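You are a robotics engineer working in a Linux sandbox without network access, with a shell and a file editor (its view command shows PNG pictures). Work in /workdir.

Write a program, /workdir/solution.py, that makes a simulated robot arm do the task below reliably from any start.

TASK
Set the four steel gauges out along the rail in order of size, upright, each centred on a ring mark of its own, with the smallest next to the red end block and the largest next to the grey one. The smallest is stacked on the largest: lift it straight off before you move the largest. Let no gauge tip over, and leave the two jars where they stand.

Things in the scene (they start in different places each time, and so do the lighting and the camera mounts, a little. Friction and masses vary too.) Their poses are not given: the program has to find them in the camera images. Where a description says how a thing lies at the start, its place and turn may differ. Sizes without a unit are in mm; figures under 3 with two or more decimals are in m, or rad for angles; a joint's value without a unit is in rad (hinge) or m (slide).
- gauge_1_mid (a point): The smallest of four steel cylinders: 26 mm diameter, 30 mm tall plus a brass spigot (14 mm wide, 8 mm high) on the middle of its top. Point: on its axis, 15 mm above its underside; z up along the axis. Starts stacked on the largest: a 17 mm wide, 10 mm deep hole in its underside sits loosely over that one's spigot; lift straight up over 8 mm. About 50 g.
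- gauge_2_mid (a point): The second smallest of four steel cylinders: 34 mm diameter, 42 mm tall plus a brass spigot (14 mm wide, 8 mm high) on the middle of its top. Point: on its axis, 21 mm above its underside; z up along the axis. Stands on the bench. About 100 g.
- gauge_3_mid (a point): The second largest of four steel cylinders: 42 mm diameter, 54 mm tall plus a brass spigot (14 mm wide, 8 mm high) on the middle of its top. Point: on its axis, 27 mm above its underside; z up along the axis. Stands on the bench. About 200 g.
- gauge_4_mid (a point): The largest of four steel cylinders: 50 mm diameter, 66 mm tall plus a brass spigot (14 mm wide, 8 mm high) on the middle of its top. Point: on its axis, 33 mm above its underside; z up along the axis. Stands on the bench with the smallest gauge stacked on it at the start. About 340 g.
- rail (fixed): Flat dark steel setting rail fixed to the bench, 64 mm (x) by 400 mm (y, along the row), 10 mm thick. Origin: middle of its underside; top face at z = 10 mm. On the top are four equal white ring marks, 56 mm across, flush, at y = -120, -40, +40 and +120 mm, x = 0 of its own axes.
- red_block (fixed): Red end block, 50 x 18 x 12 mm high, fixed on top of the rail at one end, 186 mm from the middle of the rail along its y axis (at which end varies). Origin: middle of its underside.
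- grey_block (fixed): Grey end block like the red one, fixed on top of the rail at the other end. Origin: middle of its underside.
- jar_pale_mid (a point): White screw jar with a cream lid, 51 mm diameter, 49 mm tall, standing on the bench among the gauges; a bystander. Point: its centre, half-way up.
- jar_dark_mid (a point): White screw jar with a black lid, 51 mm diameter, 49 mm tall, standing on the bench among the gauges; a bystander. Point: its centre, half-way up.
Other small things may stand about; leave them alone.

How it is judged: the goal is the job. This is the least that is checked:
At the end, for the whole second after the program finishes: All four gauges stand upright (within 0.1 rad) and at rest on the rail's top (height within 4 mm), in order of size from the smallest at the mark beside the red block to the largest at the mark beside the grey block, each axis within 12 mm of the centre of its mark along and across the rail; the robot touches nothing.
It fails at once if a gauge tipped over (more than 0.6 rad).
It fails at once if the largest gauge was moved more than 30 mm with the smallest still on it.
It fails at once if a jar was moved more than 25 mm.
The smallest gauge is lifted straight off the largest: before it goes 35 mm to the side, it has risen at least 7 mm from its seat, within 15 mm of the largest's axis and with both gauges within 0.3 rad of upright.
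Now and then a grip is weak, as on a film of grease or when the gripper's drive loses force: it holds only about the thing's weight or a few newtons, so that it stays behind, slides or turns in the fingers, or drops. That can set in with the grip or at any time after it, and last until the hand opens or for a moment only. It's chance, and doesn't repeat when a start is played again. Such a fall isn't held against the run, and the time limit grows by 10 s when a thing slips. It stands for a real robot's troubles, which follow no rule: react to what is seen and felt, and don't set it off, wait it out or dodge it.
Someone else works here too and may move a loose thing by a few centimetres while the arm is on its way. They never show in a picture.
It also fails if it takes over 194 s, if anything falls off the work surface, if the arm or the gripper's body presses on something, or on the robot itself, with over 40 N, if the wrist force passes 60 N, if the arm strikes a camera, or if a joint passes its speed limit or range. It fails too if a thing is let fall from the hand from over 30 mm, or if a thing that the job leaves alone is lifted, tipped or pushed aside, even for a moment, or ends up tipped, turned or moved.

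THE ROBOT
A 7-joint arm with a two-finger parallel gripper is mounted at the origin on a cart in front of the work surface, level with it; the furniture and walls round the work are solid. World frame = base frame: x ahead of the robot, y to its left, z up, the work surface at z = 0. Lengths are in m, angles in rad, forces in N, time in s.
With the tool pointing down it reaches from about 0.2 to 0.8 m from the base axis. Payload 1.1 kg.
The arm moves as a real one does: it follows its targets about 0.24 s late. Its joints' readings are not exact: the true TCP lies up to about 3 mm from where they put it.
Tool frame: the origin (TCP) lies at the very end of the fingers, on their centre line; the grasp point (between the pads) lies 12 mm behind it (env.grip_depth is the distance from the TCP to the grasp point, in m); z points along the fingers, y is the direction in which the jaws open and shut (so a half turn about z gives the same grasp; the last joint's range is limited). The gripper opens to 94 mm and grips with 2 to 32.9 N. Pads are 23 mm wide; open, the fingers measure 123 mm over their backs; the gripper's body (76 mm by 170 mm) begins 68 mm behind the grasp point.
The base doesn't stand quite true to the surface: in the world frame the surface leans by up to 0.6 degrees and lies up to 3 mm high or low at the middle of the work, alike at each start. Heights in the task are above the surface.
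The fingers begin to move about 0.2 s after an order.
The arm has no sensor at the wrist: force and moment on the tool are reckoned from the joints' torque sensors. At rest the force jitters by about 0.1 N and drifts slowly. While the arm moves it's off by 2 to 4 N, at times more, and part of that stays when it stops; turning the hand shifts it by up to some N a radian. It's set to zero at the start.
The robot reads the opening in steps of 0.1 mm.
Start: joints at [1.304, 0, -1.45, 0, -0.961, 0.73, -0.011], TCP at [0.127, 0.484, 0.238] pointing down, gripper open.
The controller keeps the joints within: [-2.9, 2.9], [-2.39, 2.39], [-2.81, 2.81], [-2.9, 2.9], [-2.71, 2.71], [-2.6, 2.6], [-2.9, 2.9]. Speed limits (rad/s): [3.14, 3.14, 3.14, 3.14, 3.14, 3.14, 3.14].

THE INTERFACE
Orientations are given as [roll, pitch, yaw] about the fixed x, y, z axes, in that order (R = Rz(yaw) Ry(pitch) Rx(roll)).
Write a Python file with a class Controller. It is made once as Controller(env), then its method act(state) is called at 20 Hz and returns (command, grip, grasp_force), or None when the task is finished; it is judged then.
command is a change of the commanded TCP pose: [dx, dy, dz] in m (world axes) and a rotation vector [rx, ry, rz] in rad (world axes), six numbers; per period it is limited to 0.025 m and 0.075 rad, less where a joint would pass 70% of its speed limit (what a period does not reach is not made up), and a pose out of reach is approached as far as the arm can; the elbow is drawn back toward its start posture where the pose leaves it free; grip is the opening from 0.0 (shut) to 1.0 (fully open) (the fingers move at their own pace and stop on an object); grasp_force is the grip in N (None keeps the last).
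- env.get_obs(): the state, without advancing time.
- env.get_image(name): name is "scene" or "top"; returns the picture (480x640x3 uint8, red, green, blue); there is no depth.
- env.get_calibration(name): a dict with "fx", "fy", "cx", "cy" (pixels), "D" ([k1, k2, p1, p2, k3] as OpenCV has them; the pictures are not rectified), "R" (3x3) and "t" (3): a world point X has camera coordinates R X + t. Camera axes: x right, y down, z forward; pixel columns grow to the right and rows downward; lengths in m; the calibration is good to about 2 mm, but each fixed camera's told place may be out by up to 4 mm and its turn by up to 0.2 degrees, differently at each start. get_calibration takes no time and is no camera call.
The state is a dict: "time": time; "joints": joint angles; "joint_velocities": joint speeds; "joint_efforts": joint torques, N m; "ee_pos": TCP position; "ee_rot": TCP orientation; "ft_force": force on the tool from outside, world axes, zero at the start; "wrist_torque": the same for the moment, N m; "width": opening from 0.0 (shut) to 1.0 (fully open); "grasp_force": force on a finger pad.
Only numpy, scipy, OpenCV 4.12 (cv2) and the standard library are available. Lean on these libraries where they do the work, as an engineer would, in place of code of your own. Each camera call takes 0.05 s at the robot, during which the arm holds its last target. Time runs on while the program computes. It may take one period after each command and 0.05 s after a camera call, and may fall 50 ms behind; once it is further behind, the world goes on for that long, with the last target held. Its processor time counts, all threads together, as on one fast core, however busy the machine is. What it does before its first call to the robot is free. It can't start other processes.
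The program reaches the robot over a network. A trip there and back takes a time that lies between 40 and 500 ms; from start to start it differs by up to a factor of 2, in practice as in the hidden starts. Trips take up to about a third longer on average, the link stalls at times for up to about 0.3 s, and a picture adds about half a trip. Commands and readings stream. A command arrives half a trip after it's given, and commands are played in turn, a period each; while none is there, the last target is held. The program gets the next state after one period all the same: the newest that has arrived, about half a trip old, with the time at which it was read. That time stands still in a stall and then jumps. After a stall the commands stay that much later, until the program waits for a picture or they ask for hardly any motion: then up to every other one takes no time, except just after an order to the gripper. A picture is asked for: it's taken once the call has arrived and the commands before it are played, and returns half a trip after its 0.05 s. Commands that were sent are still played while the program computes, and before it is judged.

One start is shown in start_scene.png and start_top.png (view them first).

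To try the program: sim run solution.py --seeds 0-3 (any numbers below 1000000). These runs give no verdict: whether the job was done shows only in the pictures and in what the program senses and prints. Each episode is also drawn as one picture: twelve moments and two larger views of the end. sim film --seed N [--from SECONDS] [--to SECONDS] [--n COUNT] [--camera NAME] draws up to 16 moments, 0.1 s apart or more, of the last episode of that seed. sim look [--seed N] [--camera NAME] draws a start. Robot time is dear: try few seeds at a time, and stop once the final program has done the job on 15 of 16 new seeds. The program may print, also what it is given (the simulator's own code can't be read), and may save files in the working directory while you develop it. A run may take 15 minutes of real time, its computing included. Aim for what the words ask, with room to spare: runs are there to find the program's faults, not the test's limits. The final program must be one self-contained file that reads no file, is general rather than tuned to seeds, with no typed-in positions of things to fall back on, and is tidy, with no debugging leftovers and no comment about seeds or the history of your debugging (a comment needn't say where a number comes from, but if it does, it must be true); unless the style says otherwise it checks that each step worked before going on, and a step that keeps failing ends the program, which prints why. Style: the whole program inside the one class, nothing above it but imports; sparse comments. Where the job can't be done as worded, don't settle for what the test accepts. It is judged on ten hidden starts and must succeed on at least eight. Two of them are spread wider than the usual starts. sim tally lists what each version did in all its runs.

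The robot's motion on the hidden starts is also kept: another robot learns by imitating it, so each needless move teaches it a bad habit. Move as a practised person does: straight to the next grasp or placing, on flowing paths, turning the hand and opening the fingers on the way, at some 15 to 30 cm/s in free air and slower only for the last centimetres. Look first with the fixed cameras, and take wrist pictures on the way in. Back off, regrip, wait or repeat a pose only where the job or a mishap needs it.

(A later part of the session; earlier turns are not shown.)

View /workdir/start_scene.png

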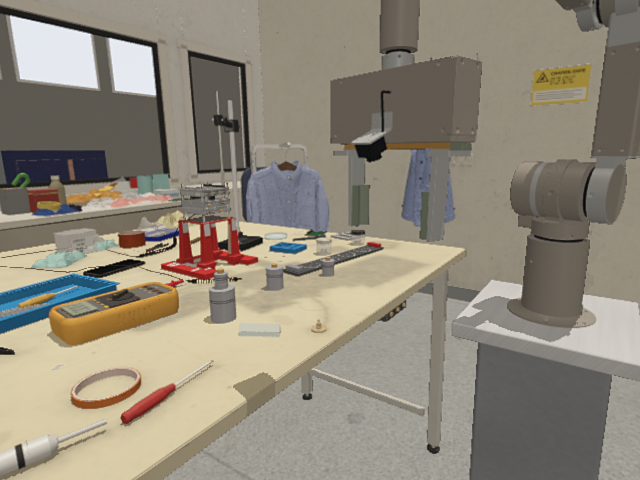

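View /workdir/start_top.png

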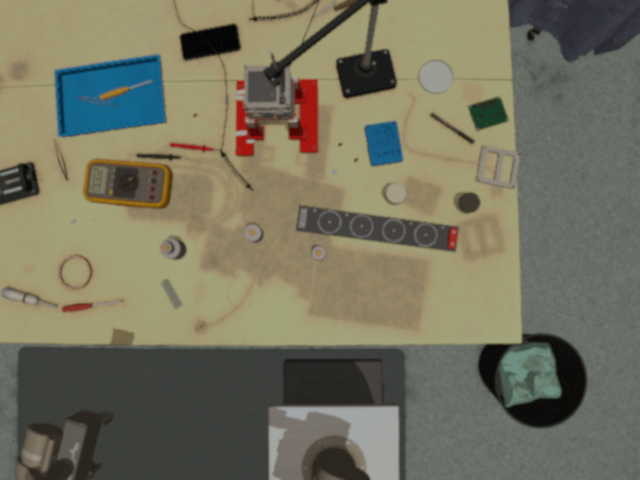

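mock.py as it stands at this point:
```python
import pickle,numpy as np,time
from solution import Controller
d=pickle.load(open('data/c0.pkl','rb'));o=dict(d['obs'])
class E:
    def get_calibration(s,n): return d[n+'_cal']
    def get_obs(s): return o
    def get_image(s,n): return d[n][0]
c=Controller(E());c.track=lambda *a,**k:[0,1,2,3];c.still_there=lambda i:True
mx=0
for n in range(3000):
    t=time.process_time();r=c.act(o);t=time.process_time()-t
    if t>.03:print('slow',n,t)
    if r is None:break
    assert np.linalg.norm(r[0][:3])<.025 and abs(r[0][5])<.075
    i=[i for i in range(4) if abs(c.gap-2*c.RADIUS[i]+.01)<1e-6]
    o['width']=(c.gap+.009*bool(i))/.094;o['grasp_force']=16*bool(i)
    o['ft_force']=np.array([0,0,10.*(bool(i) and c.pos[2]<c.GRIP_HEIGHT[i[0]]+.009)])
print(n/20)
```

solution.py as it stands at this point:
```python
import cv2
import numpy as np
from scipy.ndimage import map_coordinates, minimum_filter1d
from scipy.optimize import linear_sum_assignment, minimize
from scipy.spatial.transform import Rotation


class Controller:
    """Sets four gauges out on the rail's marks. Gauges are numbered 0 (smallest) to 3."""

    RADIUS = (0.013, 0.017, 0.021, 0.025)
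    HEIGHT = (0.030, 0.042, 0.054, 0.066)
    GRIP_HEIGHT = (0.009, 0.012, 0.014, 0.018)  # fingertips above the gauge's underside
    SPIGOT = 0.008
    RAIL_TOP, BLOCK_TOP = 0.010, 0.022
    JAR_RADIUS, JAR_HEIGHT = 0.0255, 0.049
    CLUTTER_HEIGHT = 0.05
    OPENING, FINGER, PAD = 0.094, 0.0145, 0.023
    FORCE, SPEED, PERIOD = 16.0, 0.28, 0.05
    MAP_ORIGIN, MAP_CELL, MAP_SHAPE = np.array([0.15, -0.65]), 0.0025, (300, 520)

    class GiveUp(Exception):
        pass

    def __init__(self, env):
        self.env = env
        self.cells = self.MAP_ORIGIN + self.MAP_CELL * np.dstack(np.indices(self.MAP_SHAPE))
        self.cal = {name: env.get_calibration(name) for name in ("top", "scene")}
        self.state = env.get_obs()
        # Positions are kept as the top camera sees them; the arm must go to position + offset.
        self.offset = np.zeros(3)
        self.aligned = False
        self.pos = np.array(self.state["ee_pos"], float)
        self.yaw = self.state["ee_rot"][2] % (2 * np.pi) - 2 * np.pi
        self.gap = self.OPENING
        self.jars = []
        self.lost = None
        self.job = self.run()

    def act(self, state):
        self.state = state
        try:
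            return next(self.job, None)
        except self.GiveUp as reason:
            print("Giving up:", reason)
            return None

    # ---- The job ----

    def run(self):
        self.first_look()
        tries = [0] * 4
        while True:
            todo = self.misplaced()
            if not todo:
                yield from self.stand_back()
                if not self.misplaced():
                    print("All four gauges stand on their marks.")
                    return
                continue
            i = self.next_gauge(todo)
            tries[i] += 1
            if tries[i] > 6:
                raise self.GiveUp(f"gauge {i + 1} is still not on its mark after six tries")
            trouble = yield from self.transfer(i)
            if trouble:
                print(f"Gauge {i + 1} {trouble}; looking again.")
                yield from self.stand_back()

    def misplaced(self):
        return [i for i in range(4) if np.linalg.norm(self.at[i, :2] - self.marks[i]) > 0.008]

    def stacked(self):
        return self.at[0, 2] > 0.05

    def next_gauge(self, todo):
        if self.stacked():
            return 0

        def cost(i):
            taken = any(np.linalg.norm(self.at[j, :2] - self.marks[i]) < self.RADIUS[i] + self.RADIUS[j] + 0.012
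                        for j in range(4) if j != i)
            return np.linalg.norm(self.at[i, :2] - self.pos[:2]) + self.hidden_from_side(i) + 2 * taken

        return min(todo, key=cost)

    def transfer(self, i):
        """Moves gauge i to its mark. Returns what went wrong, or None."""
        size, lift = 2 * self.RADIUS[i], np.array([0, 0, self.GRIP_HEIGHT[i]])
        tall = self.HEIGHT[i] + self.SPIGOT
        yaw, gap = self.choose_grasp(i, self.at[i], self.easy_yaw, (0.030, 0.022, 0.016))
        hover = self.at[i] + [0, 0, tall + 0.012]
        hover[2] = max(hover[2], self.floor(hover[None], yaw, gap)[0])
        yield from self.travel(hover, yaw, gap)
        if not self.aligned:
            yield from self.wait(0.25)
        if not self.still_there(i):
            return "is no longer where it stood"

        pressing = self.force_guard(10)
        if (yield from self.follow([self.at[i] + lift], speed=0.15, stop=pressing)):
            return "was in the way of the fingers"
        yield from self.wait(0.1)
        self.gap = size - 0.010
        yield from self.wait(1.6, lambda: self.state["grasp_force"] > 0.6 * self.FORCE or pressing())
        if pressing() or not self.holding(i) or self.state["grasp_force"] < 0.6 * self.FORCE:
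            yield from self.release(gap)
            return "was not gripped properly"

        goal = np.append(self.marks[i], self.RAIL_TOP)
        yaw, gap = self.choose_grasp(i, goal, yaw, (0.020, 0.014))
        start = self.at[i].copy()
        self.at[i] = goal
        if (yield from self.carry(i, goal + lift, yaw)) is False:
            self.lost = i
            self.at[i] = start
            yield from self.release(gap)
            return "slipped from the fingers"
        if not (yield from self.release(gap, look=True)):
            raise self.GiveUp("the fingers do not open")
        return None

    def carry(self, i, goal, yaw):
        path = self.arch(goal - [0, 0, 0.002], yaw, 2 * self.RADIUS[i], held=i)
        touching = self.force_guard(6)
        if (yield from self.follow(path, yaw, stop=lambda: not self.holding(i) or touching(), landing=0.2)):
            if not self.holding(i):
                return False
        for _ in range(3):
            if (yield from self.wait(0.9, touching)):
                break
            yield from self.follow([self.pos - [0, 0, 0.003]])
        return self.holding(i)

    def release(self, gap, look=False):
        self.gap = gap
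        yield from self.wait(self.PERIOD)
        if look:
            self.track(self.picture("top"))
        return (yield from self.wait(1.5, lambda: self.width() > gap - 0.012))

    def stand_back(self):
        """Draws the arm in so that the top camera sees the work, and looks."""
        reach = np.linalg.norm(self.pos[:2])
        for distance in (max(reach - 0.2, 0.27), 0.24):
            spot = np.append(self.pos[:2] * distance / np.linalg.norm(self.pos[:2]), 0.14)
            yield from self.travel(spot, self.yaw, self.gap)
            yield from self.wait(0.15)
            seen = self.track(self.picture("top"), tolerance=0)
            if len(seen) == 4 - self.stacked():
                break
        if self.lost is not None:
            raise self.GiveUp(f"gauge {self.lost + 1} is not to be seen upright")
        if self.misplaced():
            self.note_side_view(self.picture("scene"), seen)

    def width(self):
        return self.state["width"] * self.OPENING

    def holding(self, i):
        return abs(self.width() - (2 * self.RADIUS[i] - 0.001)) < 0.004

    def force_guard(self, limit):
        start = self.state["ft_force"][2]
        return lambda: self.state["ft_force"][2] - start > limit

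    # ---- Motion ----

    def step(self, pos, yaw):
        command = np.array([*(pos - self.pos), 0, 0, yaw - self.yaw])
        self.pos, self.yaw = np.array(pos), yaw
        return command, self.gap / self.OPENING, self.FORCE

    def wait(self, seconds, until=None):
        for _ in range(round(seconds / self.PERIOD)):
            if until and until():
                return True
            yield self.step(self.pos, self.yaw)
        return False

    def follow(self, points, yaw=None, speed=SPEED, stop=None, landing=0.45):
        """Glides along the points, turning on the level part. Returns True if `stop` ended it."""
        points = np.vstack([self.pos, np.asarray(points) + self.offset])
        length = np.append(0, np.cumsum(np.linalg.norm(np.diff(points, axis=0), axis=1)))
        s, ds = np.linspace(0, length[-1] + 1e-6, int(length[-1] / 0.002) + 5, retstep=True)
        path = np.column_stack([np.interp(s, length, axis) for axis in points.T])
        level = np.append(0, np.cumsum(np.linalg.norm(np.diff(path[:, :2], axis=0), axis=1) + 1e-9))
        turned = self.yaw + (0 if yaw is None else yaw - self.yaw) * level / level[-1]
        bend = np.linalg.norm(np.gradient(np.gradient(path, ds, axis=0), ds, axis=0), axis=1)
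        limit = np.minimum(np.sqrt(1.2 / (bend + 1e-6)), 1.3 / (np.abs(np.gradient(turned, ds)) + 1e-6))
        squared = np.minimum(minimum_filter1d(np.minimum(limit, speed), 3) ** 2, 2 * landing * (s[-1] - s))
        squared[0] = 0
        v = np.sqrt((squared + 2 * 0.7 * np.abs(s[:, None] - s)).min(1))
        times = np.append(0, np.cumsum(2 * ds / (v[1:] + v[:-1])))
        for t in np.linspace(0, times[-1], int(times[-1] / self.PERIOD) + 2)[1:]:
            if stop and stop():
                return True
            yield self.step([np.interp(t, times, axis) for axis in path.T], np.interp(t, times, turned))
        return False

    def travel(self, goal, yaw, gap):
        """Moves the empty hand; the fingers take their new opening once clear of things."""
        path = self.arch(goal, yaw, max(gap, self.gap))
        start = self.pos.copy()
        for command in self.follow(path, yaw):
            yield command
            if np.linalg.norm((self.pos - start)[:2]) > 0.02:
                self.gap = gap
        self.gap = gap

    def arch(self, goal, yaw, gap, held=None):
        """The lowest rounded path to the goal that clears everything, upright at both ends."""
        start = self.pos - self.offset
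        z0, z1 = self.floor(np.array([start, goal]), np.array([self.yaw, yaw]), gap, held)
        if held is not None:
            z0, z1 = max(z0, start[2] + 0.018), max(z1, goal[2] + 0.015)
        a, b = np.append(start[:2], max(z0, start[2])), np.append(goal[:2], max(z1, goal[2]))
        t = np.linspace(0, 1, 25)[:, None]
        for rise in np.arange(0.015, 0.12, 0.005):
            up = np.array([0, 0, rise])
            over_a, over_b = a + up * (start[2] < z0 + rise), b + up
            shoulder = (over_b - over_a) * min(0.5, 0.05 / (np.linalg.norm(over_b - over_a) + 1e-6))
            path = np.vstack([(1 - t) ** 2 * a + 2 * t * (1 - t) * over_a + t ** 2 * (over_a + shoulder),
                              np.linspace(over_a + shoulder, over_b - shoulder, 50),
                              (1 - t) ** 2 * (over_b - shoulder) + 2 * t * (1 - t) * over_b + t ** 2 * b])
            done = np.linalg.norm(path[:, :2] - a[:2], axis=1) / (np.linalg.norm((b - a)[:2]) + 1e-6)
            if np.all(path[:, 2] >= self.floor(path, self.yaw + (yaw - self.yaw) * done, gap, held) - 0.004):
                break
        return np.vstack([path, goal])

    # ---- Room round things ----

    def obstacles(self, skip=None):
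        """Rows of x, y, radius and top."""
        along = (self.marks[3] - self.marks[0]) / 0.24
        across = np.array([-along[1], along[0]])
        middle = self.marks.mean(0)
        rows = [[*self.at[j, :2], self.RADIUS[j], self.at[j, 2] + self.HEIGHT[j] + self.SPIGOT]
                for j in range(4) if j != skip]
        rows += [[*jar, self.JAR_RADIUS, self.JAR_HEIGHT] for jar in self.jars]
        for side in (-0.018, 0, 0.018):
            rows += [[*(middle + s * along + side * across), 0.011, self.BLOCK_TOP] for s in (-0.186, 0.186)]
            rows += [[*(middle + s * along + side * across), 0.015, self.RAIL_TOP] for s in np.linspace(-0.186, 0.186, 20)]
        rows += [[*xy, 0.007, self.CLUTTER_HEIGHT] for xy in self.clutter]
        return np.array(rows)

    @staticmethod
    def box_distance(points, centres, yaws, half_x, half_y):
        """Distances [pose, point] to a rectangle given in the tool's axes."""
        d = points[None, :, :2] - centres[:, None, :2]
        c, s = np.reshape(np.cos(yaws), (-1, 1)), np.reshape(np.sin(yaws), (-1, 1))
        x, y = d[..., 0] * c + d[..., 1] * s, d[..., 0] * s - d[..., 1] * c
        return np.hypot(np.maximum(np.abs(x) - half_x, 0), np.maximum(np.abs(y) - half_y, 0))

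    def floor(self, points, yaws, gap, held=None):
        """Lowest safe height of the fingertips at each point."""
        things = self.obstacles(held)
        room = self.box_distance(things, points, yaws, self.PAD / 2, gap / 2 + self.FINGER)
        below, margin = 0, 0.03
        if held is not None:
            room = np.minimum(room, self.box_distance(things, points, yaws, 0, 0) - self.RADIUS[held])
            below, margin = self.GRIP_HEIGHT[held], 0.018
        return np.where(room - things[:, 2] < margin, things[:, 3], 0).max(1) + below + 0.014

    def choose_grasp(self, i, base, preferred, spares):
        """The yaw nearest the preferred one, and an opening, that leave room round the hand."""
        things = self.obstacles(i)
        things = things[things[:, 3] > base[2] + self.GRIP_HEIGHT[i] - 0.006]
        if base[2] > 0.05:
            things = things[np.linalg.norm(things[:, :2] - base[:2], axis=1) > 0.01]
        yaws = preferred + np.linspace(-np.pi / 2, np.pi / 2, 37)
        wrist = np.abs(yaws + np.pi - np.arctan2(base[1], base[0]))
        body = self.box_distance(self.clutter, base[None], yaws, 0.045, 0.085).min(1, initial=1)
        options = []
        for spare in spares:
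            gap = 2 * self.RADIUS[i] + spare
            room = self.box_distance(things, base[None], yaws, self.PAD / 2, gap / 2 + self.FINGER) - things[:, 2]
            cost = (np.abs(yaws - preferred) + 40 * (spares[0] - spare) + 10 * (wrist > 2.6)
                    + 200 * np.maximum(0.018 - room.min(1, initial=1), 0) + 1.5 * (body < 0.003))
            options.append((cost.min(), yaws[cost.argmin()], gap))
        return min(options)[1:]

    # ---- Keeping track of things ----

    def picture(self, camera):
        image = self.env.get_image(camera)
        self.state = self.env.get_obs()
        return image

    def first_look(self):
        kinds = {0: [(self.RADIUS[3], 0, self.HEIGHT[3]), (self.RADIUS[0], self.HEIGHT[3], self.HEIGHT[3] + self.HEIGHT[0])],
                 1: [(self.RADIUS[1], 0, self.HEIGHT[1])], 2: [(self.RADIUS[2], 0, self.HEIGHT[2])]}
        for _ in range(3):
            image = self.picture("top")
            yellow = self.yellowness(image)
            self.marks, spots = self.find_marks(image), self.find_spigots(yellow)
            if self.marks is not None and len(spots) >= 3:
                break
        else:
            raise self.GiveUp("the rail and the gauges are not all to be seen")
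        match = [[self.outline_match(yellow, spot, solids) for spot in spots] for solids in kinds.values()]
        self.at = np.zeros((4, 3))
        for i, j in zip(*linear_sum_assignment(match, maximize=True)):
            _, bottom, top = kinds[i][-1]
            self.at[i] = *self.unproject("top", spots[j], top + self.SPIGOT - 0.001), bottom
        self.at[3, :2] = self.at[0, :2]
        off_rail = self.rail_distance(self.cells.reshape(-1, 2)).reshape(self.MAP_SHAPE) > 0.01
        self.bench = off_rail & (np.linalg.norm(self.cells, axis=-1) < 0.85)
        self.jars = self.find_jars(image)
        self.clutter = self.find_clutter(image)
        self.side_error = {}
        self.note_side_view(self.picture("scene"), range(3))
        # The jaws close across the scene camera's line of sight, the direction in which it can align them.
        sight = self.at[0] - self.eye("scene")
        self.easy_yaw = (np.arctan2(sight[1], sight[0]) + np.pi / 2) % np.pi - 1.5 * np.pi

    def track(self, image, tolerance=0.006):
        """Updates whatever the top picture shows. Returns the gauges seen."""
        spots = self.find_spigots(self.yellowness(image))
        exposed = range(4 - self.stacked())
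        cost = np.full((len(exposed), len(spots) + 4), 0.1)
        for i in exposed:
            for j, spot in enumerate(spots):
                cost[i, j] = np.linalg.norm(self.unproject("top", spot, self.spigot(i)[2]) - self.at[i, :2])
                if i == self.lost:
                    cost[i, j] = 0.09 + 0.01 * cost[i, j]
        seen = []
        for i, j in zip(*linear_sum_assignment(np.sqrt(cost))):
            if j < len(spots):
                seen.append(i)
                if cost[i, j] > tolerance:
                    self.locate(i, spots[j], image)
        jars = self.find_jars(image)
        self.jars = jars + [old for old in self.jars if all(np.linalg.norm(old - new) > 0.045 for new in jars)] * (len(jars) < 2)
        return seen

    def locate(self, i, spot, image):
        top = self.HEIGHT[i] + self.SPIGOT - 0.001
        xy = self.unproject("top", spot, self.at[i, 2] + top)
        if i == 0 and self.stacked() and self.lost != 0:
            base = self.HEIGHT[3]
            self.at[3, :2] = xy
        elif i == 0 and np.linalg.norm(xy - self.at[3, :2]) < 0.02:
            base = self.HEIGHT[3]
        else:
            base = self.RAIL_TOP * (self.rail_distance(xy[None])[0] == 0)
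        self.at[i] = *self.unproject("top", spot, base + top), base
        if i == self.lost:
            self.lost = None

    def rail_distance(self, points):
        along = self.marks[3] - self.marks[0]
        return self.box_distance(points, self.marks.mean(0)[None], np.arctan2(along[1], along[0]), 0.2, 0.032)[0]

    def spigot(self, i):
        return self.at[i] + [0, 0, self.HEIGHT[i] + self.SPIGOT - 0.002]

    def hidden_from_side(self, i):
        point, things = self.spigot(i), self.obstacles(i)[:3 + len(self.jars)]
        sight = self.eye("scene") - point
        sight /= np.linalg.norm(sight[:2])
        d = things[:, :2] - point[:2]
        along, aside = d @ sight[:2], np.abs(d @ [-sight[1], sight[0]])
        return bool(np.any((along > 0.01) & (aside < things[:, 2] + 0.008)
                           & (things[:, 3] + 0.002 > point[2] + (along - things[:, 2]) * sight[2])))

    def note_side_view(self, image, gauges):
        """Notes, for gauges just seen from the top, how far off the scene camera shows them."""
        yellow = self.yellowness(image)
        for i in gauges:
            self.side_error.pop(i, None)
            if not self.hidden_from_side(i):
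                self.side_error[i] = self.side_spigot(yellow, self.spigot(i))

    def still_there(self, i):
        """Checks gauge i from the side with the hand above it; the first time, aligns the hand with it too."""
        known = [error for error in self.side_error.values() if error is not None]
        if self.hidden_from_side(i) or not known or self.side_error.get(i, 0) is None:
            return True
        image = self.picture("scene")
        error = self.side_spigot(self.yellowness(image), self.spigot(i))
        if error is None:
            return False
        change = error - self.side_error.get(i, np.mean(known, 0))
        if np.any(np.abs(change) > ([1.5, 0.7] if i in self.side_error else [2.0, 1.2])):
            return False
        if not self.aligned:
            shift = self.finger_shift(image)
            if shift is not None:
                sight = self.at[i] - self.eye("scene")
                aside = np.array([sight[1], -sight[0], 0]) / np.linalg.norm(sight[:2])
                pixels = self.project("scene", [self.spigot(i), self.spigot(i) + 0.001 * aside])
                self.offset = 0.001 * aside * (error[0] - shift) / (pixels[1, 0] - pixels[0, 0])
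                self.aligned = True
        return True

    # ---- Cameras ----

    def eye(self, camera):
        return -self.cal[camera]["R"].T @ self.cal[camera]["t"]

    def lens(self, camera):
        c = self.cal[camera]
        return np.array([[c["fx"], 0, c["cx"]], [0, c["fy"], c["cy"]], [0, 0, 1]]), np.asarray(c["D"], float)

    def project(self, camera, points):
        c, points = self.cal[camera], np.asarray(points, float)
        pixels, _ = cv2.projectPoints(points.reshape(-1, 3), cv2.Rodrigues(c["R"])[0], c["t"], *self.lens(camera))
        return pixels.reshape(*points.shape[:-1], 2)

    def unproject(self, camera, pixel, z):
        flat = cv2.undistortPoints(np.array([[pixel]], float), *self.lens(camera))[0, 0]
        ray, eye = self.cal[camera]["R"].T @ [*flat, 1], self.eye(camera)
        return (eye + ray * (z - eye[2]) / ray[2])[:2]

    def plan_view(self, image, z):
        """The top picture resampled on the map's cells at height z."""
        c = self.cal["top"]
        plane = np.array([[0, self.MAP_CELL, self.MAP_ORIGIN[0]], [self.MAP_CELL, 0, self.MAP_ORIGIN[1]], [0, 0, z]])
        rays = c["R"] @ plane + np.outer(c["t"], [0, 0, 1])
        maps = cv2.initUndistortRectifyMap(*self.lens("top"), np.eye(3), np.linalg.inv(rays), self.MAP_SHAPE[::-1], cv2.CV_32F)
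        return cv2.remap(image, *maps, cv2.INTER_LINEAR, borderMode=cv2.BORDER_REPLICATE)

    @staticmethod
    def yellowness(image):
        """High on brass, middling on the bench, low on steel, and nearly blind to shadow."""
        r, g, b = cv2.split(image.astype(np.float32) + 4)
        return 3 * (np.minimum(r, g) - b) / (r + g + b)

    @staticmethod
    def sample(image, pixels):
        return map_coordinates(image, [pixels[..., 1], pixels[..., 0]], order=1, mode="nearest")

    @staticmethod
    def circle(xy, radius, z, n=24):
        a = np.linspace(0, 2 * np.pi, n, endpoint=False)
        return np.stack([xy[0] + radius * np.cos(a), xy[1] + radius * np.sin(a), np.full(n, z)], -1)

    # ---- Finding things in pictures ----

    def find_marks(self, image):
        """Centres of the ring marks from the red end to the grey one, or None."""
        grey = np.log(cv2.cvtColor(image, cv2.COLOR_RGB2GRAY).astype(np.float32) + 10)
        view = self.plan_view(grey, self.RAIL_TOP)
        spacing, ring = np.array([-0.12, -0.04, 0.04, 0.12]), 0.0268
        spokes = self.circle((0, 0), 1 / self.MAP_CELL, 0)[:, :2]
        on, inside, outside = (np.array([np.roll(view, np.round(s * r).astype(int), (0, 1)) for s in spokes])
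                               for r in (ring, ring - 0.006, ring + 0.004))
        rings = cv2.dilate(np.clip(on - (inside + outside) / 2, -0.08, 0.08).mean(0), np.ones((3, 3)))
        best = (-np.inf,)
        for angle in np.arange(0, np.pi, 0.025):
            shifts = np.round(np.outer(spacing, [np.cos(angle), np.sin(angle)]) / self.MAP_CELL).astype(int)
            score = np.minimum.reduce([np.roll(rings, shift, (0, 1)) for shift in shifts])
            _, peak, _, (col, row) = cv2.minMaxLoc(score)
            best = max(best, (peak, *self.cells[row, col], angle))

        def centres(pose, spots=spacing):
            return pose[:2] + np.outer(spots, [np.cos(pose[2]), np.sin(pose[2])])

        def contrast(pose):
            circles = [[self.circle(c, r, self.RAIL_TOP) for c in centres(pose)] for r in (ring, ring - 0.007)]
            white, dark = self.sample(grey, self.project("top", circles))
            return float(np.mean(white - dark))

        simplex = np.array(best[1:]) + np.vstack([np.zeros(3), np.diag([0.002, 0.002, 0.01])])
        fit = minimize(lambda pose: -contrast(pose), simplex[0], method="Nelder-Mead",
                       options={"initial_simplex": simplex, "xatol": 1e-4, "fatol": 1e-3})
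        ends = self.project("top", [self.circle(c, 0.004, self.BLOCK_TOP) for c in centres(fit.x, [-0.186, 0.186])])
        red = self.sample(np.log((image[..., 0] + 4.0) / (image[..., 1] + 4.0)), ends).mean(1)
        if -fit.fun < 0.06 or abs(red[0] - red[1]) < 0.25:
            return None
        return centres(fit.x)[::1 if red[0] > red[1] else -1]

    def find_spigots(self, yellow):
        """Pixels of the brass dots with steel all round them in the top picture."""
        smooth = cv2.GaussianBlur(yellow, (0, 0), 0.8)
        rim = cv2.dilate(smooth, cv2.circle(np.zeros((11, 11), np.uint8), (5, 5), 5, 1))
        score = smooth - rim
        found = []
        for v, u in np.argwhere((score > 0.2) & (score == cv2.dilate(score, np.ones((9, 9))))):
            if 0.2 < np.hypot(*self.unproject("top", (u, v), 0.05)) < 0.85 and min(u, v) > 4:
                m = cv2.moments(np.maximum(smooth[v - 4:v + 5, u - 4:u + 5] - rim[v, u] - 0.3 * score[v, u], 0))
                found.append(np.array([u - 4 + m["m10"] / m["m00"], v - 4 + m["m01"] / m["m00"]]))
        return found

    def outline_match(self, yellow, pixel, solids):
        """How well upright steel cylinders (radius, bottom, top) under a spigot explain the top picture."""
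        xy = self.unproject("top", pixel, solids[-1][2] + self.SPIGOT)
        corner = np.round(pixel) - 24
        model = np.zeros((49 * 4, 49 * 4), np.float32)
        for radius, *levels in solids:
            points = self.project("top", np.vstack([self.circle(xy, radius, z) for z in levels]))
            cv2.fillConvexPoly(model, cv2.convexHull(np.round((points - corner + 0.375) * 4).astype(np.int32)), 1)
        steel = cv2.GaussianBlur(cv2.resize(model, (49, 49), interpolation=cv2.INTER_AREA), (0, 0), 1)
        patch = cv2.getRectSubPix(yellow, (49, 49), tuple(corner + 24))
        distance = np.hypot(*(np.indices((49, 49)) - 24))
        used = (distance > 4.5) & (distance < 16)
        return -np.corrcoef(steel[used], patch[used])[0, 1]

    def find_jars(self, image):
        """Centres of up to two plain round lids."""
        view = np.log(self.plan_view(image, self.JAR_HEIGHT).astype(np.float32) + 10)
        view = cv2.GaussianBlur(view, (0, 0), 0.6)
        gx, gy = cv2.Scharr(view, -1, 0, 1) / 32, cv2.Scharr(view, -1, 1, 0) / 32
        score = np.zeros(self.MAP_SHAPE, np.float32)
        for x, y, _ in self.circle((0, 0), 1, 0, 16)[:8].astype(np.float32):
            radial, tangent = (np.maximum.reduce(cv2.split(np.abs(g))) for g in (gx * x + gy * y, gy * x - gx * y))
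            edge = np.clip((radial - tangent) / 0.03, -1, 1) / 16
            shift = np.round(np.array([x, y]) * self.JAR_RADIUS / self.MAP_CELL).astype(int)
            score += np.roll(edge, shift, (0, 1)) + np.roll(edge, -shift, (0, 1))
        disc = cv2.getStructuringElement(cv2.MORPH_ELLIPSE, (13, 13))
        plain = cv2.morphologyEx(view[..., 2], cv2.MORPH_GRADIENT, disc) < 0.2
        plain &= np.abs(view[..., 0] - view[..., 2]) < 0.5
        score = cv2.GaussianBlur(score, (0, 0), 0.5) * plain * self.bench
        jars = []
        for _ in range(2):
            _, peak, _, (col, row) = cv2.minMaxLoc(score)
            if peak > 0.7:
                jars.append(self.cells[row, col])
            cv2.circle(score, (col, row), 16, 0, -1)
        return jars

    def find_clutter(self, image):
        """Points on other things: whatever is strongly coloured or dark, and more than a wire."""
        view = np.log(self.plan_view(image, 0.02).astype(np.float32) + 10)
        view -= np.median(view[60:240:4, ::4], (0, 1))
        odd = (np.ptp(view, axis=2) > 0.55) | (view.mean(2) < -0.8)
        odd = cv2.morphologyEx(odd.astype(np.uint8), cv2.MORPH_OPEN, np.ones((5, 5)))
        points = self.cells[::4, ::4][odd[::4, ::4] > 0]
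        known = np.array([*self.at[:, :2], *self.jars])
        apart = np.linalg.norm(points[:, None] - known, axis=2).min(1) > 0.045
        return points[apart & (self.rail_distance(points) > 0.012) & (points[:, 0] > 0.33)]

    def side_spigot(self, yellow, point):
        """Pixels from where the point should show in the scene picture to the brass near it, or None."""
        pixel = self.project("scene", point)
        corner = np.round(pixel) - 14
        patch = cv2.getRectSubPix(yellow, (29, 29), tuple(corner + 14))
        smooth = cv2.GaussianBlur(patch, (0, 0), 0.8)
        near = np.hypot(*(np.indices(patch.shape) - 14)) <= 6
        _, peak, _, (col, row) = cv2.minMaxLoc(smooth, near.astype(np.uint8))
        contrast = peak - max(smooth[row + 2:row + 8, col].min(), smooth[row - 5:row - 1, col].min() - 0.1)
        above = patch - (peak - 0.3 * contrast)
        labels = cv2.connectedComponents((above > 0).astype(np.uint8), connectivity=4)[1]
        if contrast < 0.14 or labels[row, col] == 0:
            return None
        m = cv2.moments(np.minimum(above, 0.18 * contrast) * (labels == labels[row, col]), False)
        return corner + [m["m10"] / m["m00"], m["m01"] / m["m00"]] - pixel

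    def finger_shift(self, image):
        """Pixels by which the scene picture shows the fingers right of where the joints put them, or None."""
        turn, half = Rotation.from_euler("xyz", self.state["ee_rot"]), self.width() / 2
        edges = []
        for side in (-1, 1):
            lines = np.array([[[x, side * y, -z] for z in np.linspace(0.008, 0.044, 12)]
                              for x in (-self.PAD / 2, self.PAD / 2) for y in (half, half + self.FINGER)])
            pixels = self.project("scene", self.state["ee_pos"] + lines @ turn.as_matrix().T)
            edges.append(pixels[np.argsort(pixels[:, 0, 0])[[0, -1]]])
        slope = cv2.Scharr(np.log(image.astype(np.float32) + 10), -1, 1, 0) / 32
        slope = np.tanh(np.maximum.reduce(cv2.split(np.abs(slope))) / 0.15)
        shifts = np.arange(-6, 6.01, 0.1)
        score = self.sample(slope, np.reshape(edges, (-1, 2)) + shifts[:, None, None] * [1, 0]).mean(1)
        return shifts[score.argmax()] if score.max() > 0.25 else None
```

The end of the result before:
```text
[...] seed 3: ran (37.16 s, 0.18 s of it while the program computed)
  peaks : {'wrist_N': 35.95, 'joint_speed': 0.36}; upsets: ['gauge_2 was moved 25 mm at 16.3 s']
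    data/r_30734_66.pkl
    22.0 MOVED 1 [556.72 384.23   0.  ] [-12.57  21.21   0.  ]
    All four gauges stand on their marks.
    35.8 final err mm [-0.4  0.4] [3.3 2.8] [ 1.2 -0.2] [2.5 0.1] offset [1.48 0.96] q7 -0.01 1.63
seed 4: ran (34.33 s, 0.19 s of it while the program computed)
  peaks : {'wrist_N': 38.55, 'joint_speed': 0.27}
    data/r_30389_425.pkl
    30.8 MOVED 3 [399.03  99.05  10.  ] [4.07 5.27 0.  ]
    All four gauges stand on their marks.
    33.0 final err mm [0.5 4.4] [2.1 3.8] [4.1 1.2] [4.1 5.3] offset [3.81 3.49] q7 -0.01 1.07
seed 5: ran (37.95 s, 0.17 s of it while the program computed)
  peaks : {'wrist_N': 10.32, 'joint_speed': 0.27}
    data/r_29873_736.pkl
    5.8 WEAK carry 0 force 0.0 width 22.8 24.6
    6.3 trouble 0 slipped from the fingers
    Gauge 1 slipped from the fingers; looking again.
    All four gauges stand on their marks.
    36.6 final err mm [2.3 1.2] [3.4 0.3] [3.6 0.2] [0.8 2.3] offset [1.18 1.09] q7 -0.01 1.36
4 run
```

```bash
cd /workdir; cat > v5.py <<'E'
import pickle,numpy as np,cv2,sys,glob
from solution import Controller
from scipy.spatial.transform import Rotation
np.set_printoptions(precision=1,suppress=True,linewidth=200)
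V=[]
for f in sys.argv[1:]:
    d=pickle.load(open(f,'rb'));c=Controller.__new__(Controller);c.cal=d['cal']
    cam,im,o,tag,at=d['pics'][2];c.state=o
    sh=c.finger_shift(im);print(f,sh,c.side_spigot(c.yellowness(im),at[0]+[0,0,.036]),o['time'],o['ee_pos']*1000,at[0]*1000)
    p=c.project(cam,o['ee_pos']).round();v=cv2.resize(cv2.getRectSubPix(im[...,::-1].copy(),(61,81),tuple(p)),None,fx=8,fy=8,interpolation=0)
    R=Rotation.from_euler('xyz',o['ee_rot']).as_matrix();h=o['width']*.047
    for s in(-1,1):
        for x in(-.0115,.0115):
            for y in(h,h+.0145):
                q=(c.project(cam,o['ee_pos']+np.array([[x,s*y,0],[x,s*y,-.02]])@R.T)-p+[30.5,40.5])*8
                cv2.line(v,*[tuple(k) for k in q.astype(int)],(0,0,255))
    V.append(v)
    L=d['log'];F=np.array([np.linalg.norm(s['ft_force']) for s in L])
    for k in range(1,len(L)-1):
        if F[k]>9 and F[k]==F[max(k-10,0):k+10].max(): print('  F',L[k]['tag'],'%.1f'%L[k]['time'],L[k]['ft_force'],L[k]['ee_pos']*1000,L[k]['cmd']*1000)
cv2.imwrite('pics/T.png',np.hstack(V))
E
python3 v5.py data/r_38712_415.pkl data/r_30734_66.pkl data/r_30389_425.pkl data/r_29873_736.pkl
cat > lg.py <<'E'
import pickle,numpy as np,sys
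np.set_printoptions(precision=1,suppress=True,linewidth=200)
d=pickle.load(open(sys.argv[1],'rb'));n=int(sys.argv[4]) if len(sys.argv)>4 else 1
for s in [s for s in d['log'] if float(sys.argv[2])<=s['time']<=float(sys.argv[3])][::n]: print(s['tag'],'%.2f'%s['time'],s['ee_pos']*1000,s['cmd'][:3]*1000,s['ft_force'],'w %.1f/%.0f f %.1f'%(s['width']*94,s['gap']*1000,s['grasp_force']))
E
python3 lg.py data/r_38712_415.pkl 13.3 14.1 3;python3 lg.py data/r_30734_66.pkl 16 16.7 3; python3 lg.py data/r_29873_736.pkl 4.2 6.6
```

View /workdir/pics/T.png

```text
data/r_38712_415.pkl 2.7999999999999687 [0.7 2.4] 4.5 [ 598.5 -127.3  119.8] [ 599.2 -128.4   66. ]
  F r0 8.8 [-3.2 -2.3 15. ] [ 477.2 -136.1   16.8] [  482.1  -132.7    14.  -4121.8]
  F r3 14.7 [-2.3 -0.6  9.5] [520.   99.8  29.4] [  519.9    99.7    26.  -4121.8]
  F r2 21.4 [-4.5 -0.6  8.6] [506.8  21.4  24.6] [  510.9    24.6    19.  -4121.8]
  F r3 27.4 [-11.8  -3.6  27.7] [520.7 100.3  29.1] [  525.3   103.3    23.  -4121.8]
  F r2 32.3 [-3.9 -0.2  8.9] [505.7  21.4  25.3] [  505.5    21.     22.  -4121.8]
  F r3 37.3 [-3.3  1.5  8.5] [520.  100.3  29.5] [  519.9    99.7    26.  -4121.8]
  F r2 45.6 [-3.2 -1.1  9. ] [505.7  21.4  25.3] [  505.5    21.     22.  -4121.8]
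  F r3 50.6 [-4.   0.6  8.3] [520.1 100.4  29.4] [  519.9    99.7    26.  -4121.8]
  F r2 55.4 [-4.8  0.4  9.8] [505.7  21.5  25.3] [  505.5    21.     22.  -4121.8]
  F r3 60.4 [-6.  -1.   7.6] [520.1 100.4  29.4] [  519.9    99.7    26.  -4121.8]
  F r2 65.2 [-3.2  0.1  8.9] [505.7  21.5  25.3] [  505.5    21.     22.  -4121.8]
data/r_30734_66.pkl -0.5000000000000195 [-1.1 -0.1] 4.2583 [561.6 -76.3 119.7] [562.7 -77.5  66. ]
  F r2 21.8 [-4.7 -1.3 19.2] [450.  -79.2  23.8] [  450.1   -78.4    19.  -4135. ]
data/r_30389_425.pkl 0.2999999999999776 [-1.6  0.1] 4.2333 [678.6 100.9 119.4] [678.6 100.3  66. ]
  F r0 9.4 [-4.2  5.4 36.9] [ 454.5 -132.    17.9] [  457.2  -128.6    14.  -3970.6]
  F r2 15.6 [0.5 3.5 8.8] [420.2  24.7  24.5] [  419.7    24.3    22.  -3970.6]
  F r3 23.2 [-3.5 -0.3 36.5] [405.4 104.2  27.4] [  406.7   106.     23.  -3970.6]
  F r1 30.6 [-3.3  4.8 27.8] [437.7 -53.3  21.5] [  440.4   -50.4    17.  -3796.1]
data/r_29873_736.pkl -1.500000000000016 [-2.1 -0.1] 3.8417 [633.9 158.9 120. ] [634.7 158.1  66. ]
  F r0 14.0 [ 1.5 -4.3 10.6] [453.8 275.9  19.3] [  452.9   275.1    17.  -3964.1]
  F r3 20.8 [ 0.4 -2.9  8.7] [431.5  36.5  28. ] [  430.3    36.1    26.  -3964.1]
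  F r2 28.0 [ 0.6 -3.8  8.8] [438.2 116.1  25.2] [  437.8   115.8    22.  -3964.1]
  F r1 34.1 [ 1.9 -1.9 11.3] [445.8 195.7  23.2] [  445.4   195.4    20.  -3876.8]
c3 13.33 [582.2 -45.1  55.2] [544.5  40.3  55.4] [-0.9 -2.4 -4.1] w 48.5/40 f 16.0
c3 13.48 [568.7 -12.2  56.7] [534.9  63.4  55.8] [-2.3 -0.2 -3.3] w 48.5/40 f 16.0
c3 13.62 [556.8  16.1  57.6] [527.   82.4  54.3] [ 0.7  0.2 -4.9] w 48.5/40 f 16.0
c3 13.78 [545.   44.   58.3] [521.2  96.5  48.7] [-0.2 -0.9 -4.5] w 48.5/40 f 16.0
c3 13.93 [535.6  66.4  57.5] [519.9  99.7  37.7] [-0.7 -0.8 -4.5] w 48.5/40 f 16.0
c3 14.08 [527.5  84.3  53.8] [519.9  99.7  29.8] [-1.  -0.5 -3.4] w 48.5/40 f 16.0
t2 16.04 [570.9  77.3 106.5] [646.9 124.5  88.6] [-1.8 -3.5 -3.1] w 72.0/72 f 0.0
t2 16.20 [604.5  98.2 102.8] [656.9 130.6  80.6] [-0.7 -1.8 -1.5] w 72.0/72 f 0.0
t2 16.35 [629.4 114.   98.3] [658.  131.3  76. ] [-1.3 -3.2 -1.5] w 72.0/72 f 0.0
t0 4.20 [634.9 158.7 118.3] [635.7 158.9  82.9] [ 1.4 -4.3  0.8] w 55.9/56 f 0.0
t0 4.25 [635.6 158.8 117.5] [635.8 159.   79.5] [ 1.5 -4.1  0.9] w 55.9/56 f 0.0
t0 4.29 [637.  159.2 116.4] [635.9 159.1  77. ] [ 1.4 -4.4  0.6] w 55.9/56 f 0.0
t0 4.34 [638.6 159.5 113.9] [635.9 159.1  75.9] [ 2.8 -2.9  2.5] w 55.9/56 f 0.0
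t0 4.39 [638.9 159.6 109.3] [635.9 159.1  75. ] [ 2.8 -3.4  2.5] w 55.9/56 f 0.0
t0 4.45 [638.1 159.4 102.4] [635.9 159.1  75. ] [ 3.3 -1.5  2.2] w 55.9/56 f 0.0
t0 4.49 [637.4 159.2  97.4] [635.9 159.1  75. ] [ 3.2 -1.5  1.4] w 55.9/56 f 0.0
t0 4.54 [636.7 159.1  91.9] [635.9 159.1  75. ] [ 3.  -3.3  0.7] w 55.9/16 f 0.0
t0 4.59 [636.3 159.   87.2] [635.9 159.1  75. ] [ 3.5 -5.2  1.1] w 55.9/16 f 0.0
t0 4.64 [636.1 158.9  83.7] [635.9 159.1  75. ] [ 3.4 -3.6  1.1] w 55.9/16 f 0.0
t0 4.69 [636.  158.9  81.1] [635.9 159.1  75. ] [ 4.1 -3.3  0.6] w 55.9/16 f 0.0
t0 4.74 [636.1 158.9  79.4] [635.9 159.1  75. ] [ 4.  -3.2  0.5] w 55.9/16 f 0.0
t0 4.79 [636.2 158.9  78.3] [635.9 159.1  75. ] [ 4.3 -3.5  0.2] w 55.9/16 f 0.0
t0 4.84 [636.3 159.   77.7] [635.9 159.1  75. ] [ 3.9 -3.1  0.4] w 55.9/16 f 0.0
t0 4.89 [636.4 159.   77.2] [635.9 159.1  75. ] [ 3.4 -3.3 -0. ] w 55.7/16 f 0.0
t0 4.95 [636.4 159.   76.9] [635.9 159.1  75. ] [ 3.1 -3.   0.5] w 49.1/16 f 0.0
t0 5.00 [636.4 159.   76.7] [635.9 159.1  75. ] [ 3.1 -2.9  0.8] w 40.3/16 f 0.0
t0 5.04 [636.4 159.   76.5] [635.9 159.1  75. ] [ 3.4 -2.4  0.7] w 32.2/16 f 0.0
c0 5.09 [636.4 159.   76.4] [635.9 159.1  76.3] [ 3.4 -2.4  1.8] w 24.4/16 f 16.0
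c0 5.14 [636.4 159.   76.4] [635.9 159.1  78.4] [ 3.4 -2.4  1.7] w 24.4/16 f 16.0
c0 5.19 [636.4 159.   76.4] [635.9 159.1  82.6] [ 2.9 -2.4  2.2] w 24.4/16 f 16.0
c0 5.24 [636.5 159.   76.4] [635.9 159.1  88.5] [ 3.1 -2.6  2.3] w 24.4/16 f 16.0
c0 5.29 [636.6 159.   76.4] [635.9 159.1  94.9] [ 3.2 -2.3  1.8] w 24.4/16 f 11.9
c0 5.34 [636.6 159.1  76.4] [635.5 159.4  99.6] [ 3.4 -2.5  1.2] w 24.6/16 f 3.7
c0 5.39 [636.6 159.   76.4] [633.1 160.9 102.8] [ 3.5 -2.4  1.2] w 24.6/16 f 3.2
c0 5.45 [636.6 159.   76.4] [628.9 163.6 104.4] [ 3.5 -2.5  1.1] w 24.6/16 f 3.1
c0 5.49 [636.5 159.   76.4] [623.  167.3 104.6] [ 4.3 -2.4  0.8] w 24.6/16 f 3.1
c0 5.55 [635.1 158.7  76.4] [615.8 171.9 103.6] [ 4.6 -2.6  0.3] w 24.6/16 f 3.1
c0 5.59 [633.6 158.3  77. ] [607.3 177.3 101.6] [ 4.8 -3.4 -1.4] w 24.6/16 f 3.1
c0 5.64 [632.8 158.2  79.7] [597.5 183.5  98.5] [ 3.7 -3.5 -1.1] w 24.6/16 f 3.1
c0 5.70 [632.6 158.1  85.3] [586.6 190.4  94.7] [ 5.3 -3.5 -1. ] w 24.6/16 f 3.1
c0 5.74 [632.4 158.2  89.7] [575.8 197.2  91. ] [ 4.6 -3.2  0.3] w 24.5/16 f 3.1
c0 5.79 [631.6 159.8  95.7] [565.4 203.8  87.3] [ 2.3 -3.9 -1. ] w 22.8/16 f 0.0
r0 5.84 [629.6 162.7 101.4] [565.4 203.8  87.3] [ 2.9 -3.9  1.7] w 18.4/46 f 0.0
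r0 5.90 [624.6 167.5 104.5] [565.4 203.8  87.3] [ 4.4 -2.2  0.7] w 16.7/46 f 0.0
r0 5.94 [619.  171.5 104.6] [565.4 203.8  87.3] [ 3.4 -1.7  0.1] w 16.3/46 f 0.0
r0 6.00 [609.7 177.5 103. ] [565.4 203.8  87.3] [ 4.  -1.5  1.3] w 16.0/46 f 0.0
r0 6.04 [602.3 182.3 101.2] [565.4 203.8  87.3] [ 5.2 -2.4 -0.5] w 16.0/46 f 0.0
r0 6.09 [593.3 187.9  98.7] [565.4 203.8  87.3] [ 2.9 -3.  -0.3] w 16.0/46 f 0.0
r0 6.14 [585.5 192.7  96.6] [565.4 203.8  87.3] [ 2.2 -2.8  0.2] w 16.0/46 f 0.0
r0 6.19 [579.8 196.3  95. ] [565.4 203.8  87.3] [ 1.7 -2.6  0.1] w 16.3/46 f 0.0
r0 6.25 [575.3 199.3  93.5] [565.4 203.8  87.3] [ 3.  -2.2 -0.7] w 22.9/46 f 0.0
r0 6.30 [572.6 201.   92.3] [565.4 203.8  87.3] [ 2.9 -3.  -0.5] w 31.6/46 f 0.0
r0 6.34 [570.8 201.9  91.3] [564.3 203.4  87.7] [ 3.  -2.   0.4] w 39.3/46 f 0.0
r0 6.40 [569.  202.7  90.2] [562.4 202.7  88.4] [ 2.9 -1.7  0. ] w 44.1/46 f 0.0
r0 6.45 [568.  203.2  89.5] [558.7 201.4  89.8] [ 3.1 -0.9  0.2] w 45.3/46 f 0.0
r0 6.49 [567.4 203.5  89.1] [553.5 199.6  91.6] [ 4.1 -1.1  0.5] w 45.7/46 f 0.0
r0 6.54 [566.9 203.7  88.7] [546.8 197.2  94.1] [ 4.1 -1.4  0.6] w 45.9/46 f 0.0
r0 6.60 [566.4 203.8  88.5] [538.7 194.3  97. ] [ 4.  -1.7  0.2] w 46.0/46 f 0.0
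```

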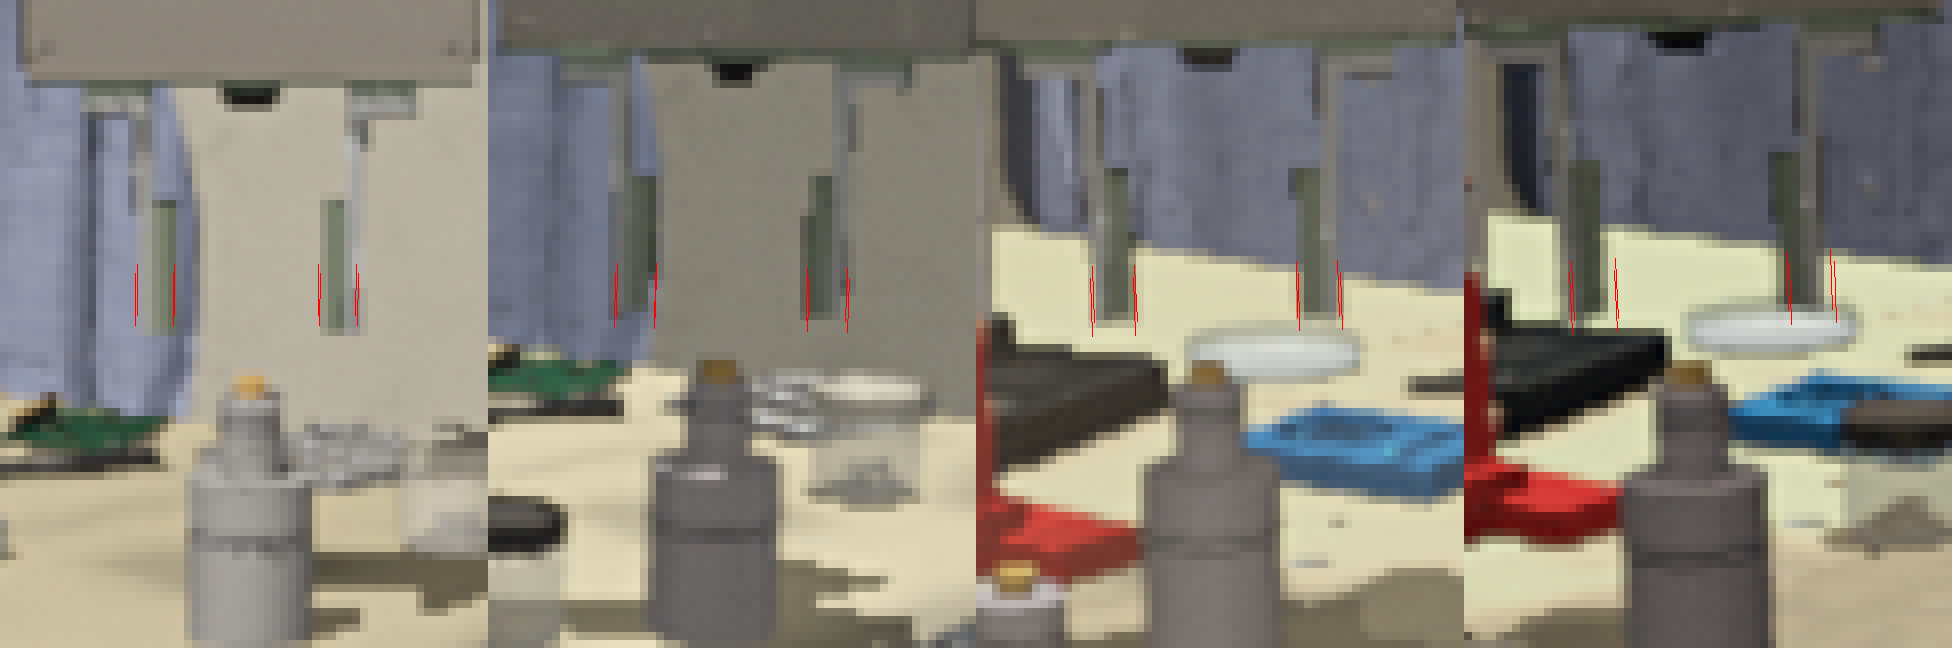

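```bash
cd /workdir; python3 - <<'E'
s=open('solution.py').read()
def rep(a,b):
    global s
    assert s.count(a)==1,a
    s=s.replace(a,b)
def block(a,b,new):
    global s
    i=s.index(a);j=s.index(b,i) if b else len(s)
    s=s[:i]+new+s[j:]
rep("(0.009, 0.012, 0.014, 0.018)","(0.008, 0.017, 0.029, 0.041)")
rep("        self.lost = None\n        self.job","        self.lost = None\n        self.set_down = {}\n        self.job")
block("        goal = np.append(self.marks[i]","    def release",'''        lift[2] = self.state["ee_pos"][2] - self.at[i, 2]
        goal = np.append(self.marks[i], self.RAIL_TOP)
        yaw, gap = self.choose_grasp(i, goal, yaw, (0.020, 0.014))
        yield from self.carry(i, goal + lift, yaw)
        if not self.holding(i):
            self.lost = i
            self.at[i] = *self.state["ee_pos"][:2], 0
            yield from self.release(gap)
            return "slipped from the fingers"
        self.at[i] = goal
        self.side_error.pop(i, None)
        yield from self.release(gap, look=True)
        self.set_down[i] = self.offset[:2].copy(), np.array([np.sin(yaw), -np.cos(yaw)])
        return None

    def carry(self, i, goal, yaw):
        """Takes the held gauge to the goal and lowers it until the rail is felt; ends early if it is lost."""
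        creep = 0.010 if self.stacked() else 0
        clear = self.at[i, 2] + self.HEIGHT[i] + self.SPIGOT - 0.002
        for _ in range(3):
            bumped = self.force_guard(12)
            path = self.arch(goal - [0, 0, 0.003], yaw, 2 * self.RADIUS[i], held=i, clear=clear)
            yield from self.follow(path, yaw, stop=lambda: bumped() or not self.holding(i), landing=0.25, creep=creep)
            if not self.holding(i):
                return
            if np.linalg.norm((self.pos - self.offset - goal)[:2]) < 0.001:
                break
            creep, clear = 0, self.pos[2] + 0.025
        else:
            raise self.GiveUp(f"gauge {i + 1} keeps meeting something on the way to its mark")
        touching = self.force_guard(4)

        def landed():
            return bumped() or not self.holding(i) or touching() and self.state["ee_pos"][2] < self.pos[2] + 0.005

        for _ in range(7):
            if (yield from self.wait(0.8, landed)):
                break
            yield from self.follow([self.pos - self.offset - [0, 0, 0.002]])
        yield self.step([*self.pos[:2], max(self.pos[2], min(self.state["ee_pos"][2], self.pos[2] + 0.004))], self.yaw)

''')
rep('''        return (yield from self.wait(1.5, lambda: self.width() > gap - 0.012))
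''','''        if not (yield from self.wait(2.5, lambda: self.width() > gap - 0.010)):
            raise self.GiveUp("the fingers do not open")
''')
rep("max(reach - 0.2, 0.27)","max(reach - 0.18, 0.27)")
rep('''            if len(seen) == 4 - self.stacked():
                break
        if self.lost is not None:
            raise self.GiveUp(f"gauge {self.lost + 1} is not to be seen upright")
        if self.misplaced():
            self.note_side_view(self.picture("scene"), seen)
''','''            if self.lost == 0 and 3 in seen:
                self.look_for_stack()
            if self.lost is None and (wanted in seen or len(seen) == 4 - self.stacked()):
                break
        else:
            if self.lost is not None or wanted is not None:
                raise self.GiveUp("a gauge is no longer to be seen upright")
        if self.misplaced():
            self.note_side_view(self.picture("scene"), seen)
''')
rep("def stand_back(self):","def stand_back(self, wanted=None):")
rep('''looking again.")
                yield from self.stand_back()''','''looking again.")
                yield from self.stand_back(i)''')
rep("            if self.lost == 0 and 3 in seen:\n                self.look_for_stack()\n","            if self.lost == 0 and 3 in seen and self.back_on_stack():\n                seen = [i if i < 3 else 0 for i in seen]\n")
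rep("stop=None, landing=0.45):","stop=None, landing=0.45, creep=0):")
rep("        squared = np.minimum(minimum","        limit[s < creep] = 0.04\n        squared = np.minimum(minimum")
rep("def arch(self, goal, yaw, gap, held=None):","def arch(self, goal, yaw, gap, held=None, clear=0):")
rep('''        if held is not None:
            z0, z1 = max(z0, start[2] + 0.018), max(z1, goal[2] + 0.015)
''','''        z0 = max(z0, clear)
''')
rep('''        below, margin = 0, 0.03
        if held is not None:
            room = np.minimum(room, self.box_distance(things, points, yaws, 0, 0) - self.RADIUS[held])
            below, margin = self.GRIP_HEIGHT[held], 0.018
        return np.where(room - things[:, 2] < margin, things[:, 3], 0).max(1) + below + 0.014
''','''        floor = np.where(room < things[:, 2] + things[:, 4], things[:, 3], 0).max(1)
        if held is not None:
            room = self.box_distance(things, points, yaws, 0, 0) - self.RADIUS[held]
            under = np.where(room < things[:, 2] + things[:, 4], things[:, 3], 0).max(1)
            floor = np.maximum(floor, under + self.GRIP_HEIGHT[held])
        return floor + 0.014
''')
block('        """Rows of x, y, radius and top."""',"    @staticmethod\n    def box_distance",'''        """Rows of x, y, radius, top and the berth to give; widest for gauges that someone may yet move."""
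        along = (self.marks[3] - self.marks[0]) / 0.24
        across = np.array([-along[1], along[0]])
        middle = self.marks.mean(0)
        rows = [[*self.at[j, :2], self.RADIUS[j], self.at[j, 2] + self.HEIGHT[j] + self.SPIGOT,
                 0.04 if j in self.misplaced() else 0.018] for j in range(4) if j != skip]
        rows += [[*jar, self.JAR_RADIUS, self.JAR_HEIGHT, 0.025] for jar in self.jars]
        for side in (-0.018, 0, 0.018):
            line = middle + side * across + np.outer(np.linspace(-0.186, 0.186, 20), along)
            rows += [[*xy, 0.011, self.BLOCK_TOP, 0.015] for xy in line[[0, -1]]]
            rows += [[*xy, 0.015, self.RAIL_TOP, 0.015] for xy in line]
        rows += [[*xy, 0.007, self.CLUTTER_HEIGHT, 0.015] for xy in self.clutter]
        return np.array(rows)

''')
rep('''        self.note_side_view(self.picture("scene"), range(3))
''','''        self.note_side_view(self.picture("scene"), range(3))
''')
rep("                if cost[i, j] > tolerance:\n                    self.locate(i, spots[j], image)","                if cost[i, j] > tolerance or i in self.set_down:\n                    self.locate(i, spots[j])")
block("    def locate(","    def rail_distance",'''    def locate(self, i, spot):
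        top = self.HEIGHT[i] + self.SPIGOT - 0.001
        before = self.at[i].copy()
        if i == 0 and self.stacked():
            self.at[[0, 3], :2] = self.unproject("top", spot, before[2] + top)
        else:
            base = self.RAIL_TOP * (self.rail_distance(self.unproject("top", spot, self.RAIL_TOP + top)[None])[0] == 0)
            self.at[i] = *self.unproject("top", spot, base + top), base
        if np.linalg.norm(self.at[i] - before) > 0.004:
            self.side_error.pop(i, None)
        if i in self.set_down:
            # The jaws centre a gauge, so its miss in their direction is the arm's miss.
            offset, jaws = self.set_down.pop(i)
            miss = (self.at[i] - before)[:2]
            if np.linalg.norm(miss) < 0.014:
                self.offset[:2] += 0.6 * jaws * (jaws @ (offset - miss - self.offset[:2]))
        if i == self.lost:
            self.lost = None

    def back_on_stack(self):
        """From above, the stack looks much like the largest gauge alone; from the side it does not."""
        self.at[0] = *self.at[3, :2], self.HEIGHT[3]
        if self.side_spigot(self.yellowness(self.picture("scene")), self.spigot(0)) is None:
            self.at[0, 2] = 0
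            return False
        self.lost = None
        return True

''')
rep('''                self.side_error[i] = self.side_spigot(yellow, self.spigot(i))
''','''                self.side_error[i] = self.side_spigot(yellow, self.spigot(i))
        if self.stacked() and self.side_error.get(0) is not None:
            self.side_error[3] = self.side_error[0]
''')
block("        change = error - self.side_error","        if not self.aligned:\n            shift",'''        change, point = error - self.side_error.get(i, np.mean(known, 0)), self.spigot(i)
        moved = self.unproject("scene", self.project("scene", point) + change, point[2]) - point[:2]
        if np.linalg.norm(moved) > 0.007 and np.any(np.abs(change) > [2, 0.7 if i in self.side_error else 1.2]):
            return False
''')
rep("self.project(\"scene\", [self.spigot(i), self.spigot(i) + 0.001 * aside])","self.project(\"scene\", [point, point + 0.001 * aside])")
block("    def finger_shift",None,'''    def finger_shift(self, image):
        """Pixels by which the scene picture shows the green pads right of where the joints put them, or None."""
        r, g, b = cv2.split(np.log(image.astype(np.float32) + 10))
        green = np.clip(g - np.maximum(r, b), -0.03, 0.1)
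        turn = Rotation.from_euler("xyz", self.state["ee_rot"]).as_matrix()
        grid = np.array([[[0, side * (self.width() / 2 + depth), -z] for side in (-1, 1) for z in np.linspace(0.012, 0.042, 12)]
                         for depth in (0.001, 0.004, 0.007, -0.004, 0.012)])
        pixels = self.project("scene", self.state["ee_pos"] + grid @ turn.T)
        shifts = np.arange(-6, 6.01, 0.1)
        values = self.sample(green, pixels + shifts[:, None, None, None] * [1, 0]).mean(2)
        score = values[:, :3].mean(1) - values[:, 3:].mean(1)
        return shifts[score.argmax()] if score.max() > 0.025 else None
''')
open('solution.py','w').write(s)
E
sed -i "s/return shifts\[score.argmax()\] if/print(score.max());&/" solution.py; python3 v5.py data/r_38712_415.pkl data/r_30734_66.pkl data/r_30389_425.pkl data/r_29873_736.pkl | grep -v '  F'; sed -i 's/print(score.max());//' solution.py
sed -i "s/^    o\['ft_force/    o['ee_pos']=c.pos.copy()\n&/" mock.py; python3 mock.py
```

```text
0.05740197
data/r_38712_415.pkl 0.19999999999997797 [0.7 2.4] 4.5 [ 598.5 -127.3  119.8] [ 599.2 -128.4   66. ]
0.06720623
data/r_30734_66.pkl -0.2000000000000206 [-1.1 -0.1] 4.2583 [561.6 -76.3 119.7] [562.7 -77.5  66. ]
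0.040593863
data/r_30389_425.pkl 0.09999999999997833 [-1.6  0.1] 4.2333 [678.6 100.9 119.4] [678.6 100.3  66. ]
0.04949247
data/r_29873_736.pkl -1.4000000000000163 [-2.1 -0.1] 3.8417 [633.9 158.9 120. ] [634.7 158.1  66. ]
slow 0 0.18185575900000006
All four gauges stand on their marks.
49.35
```

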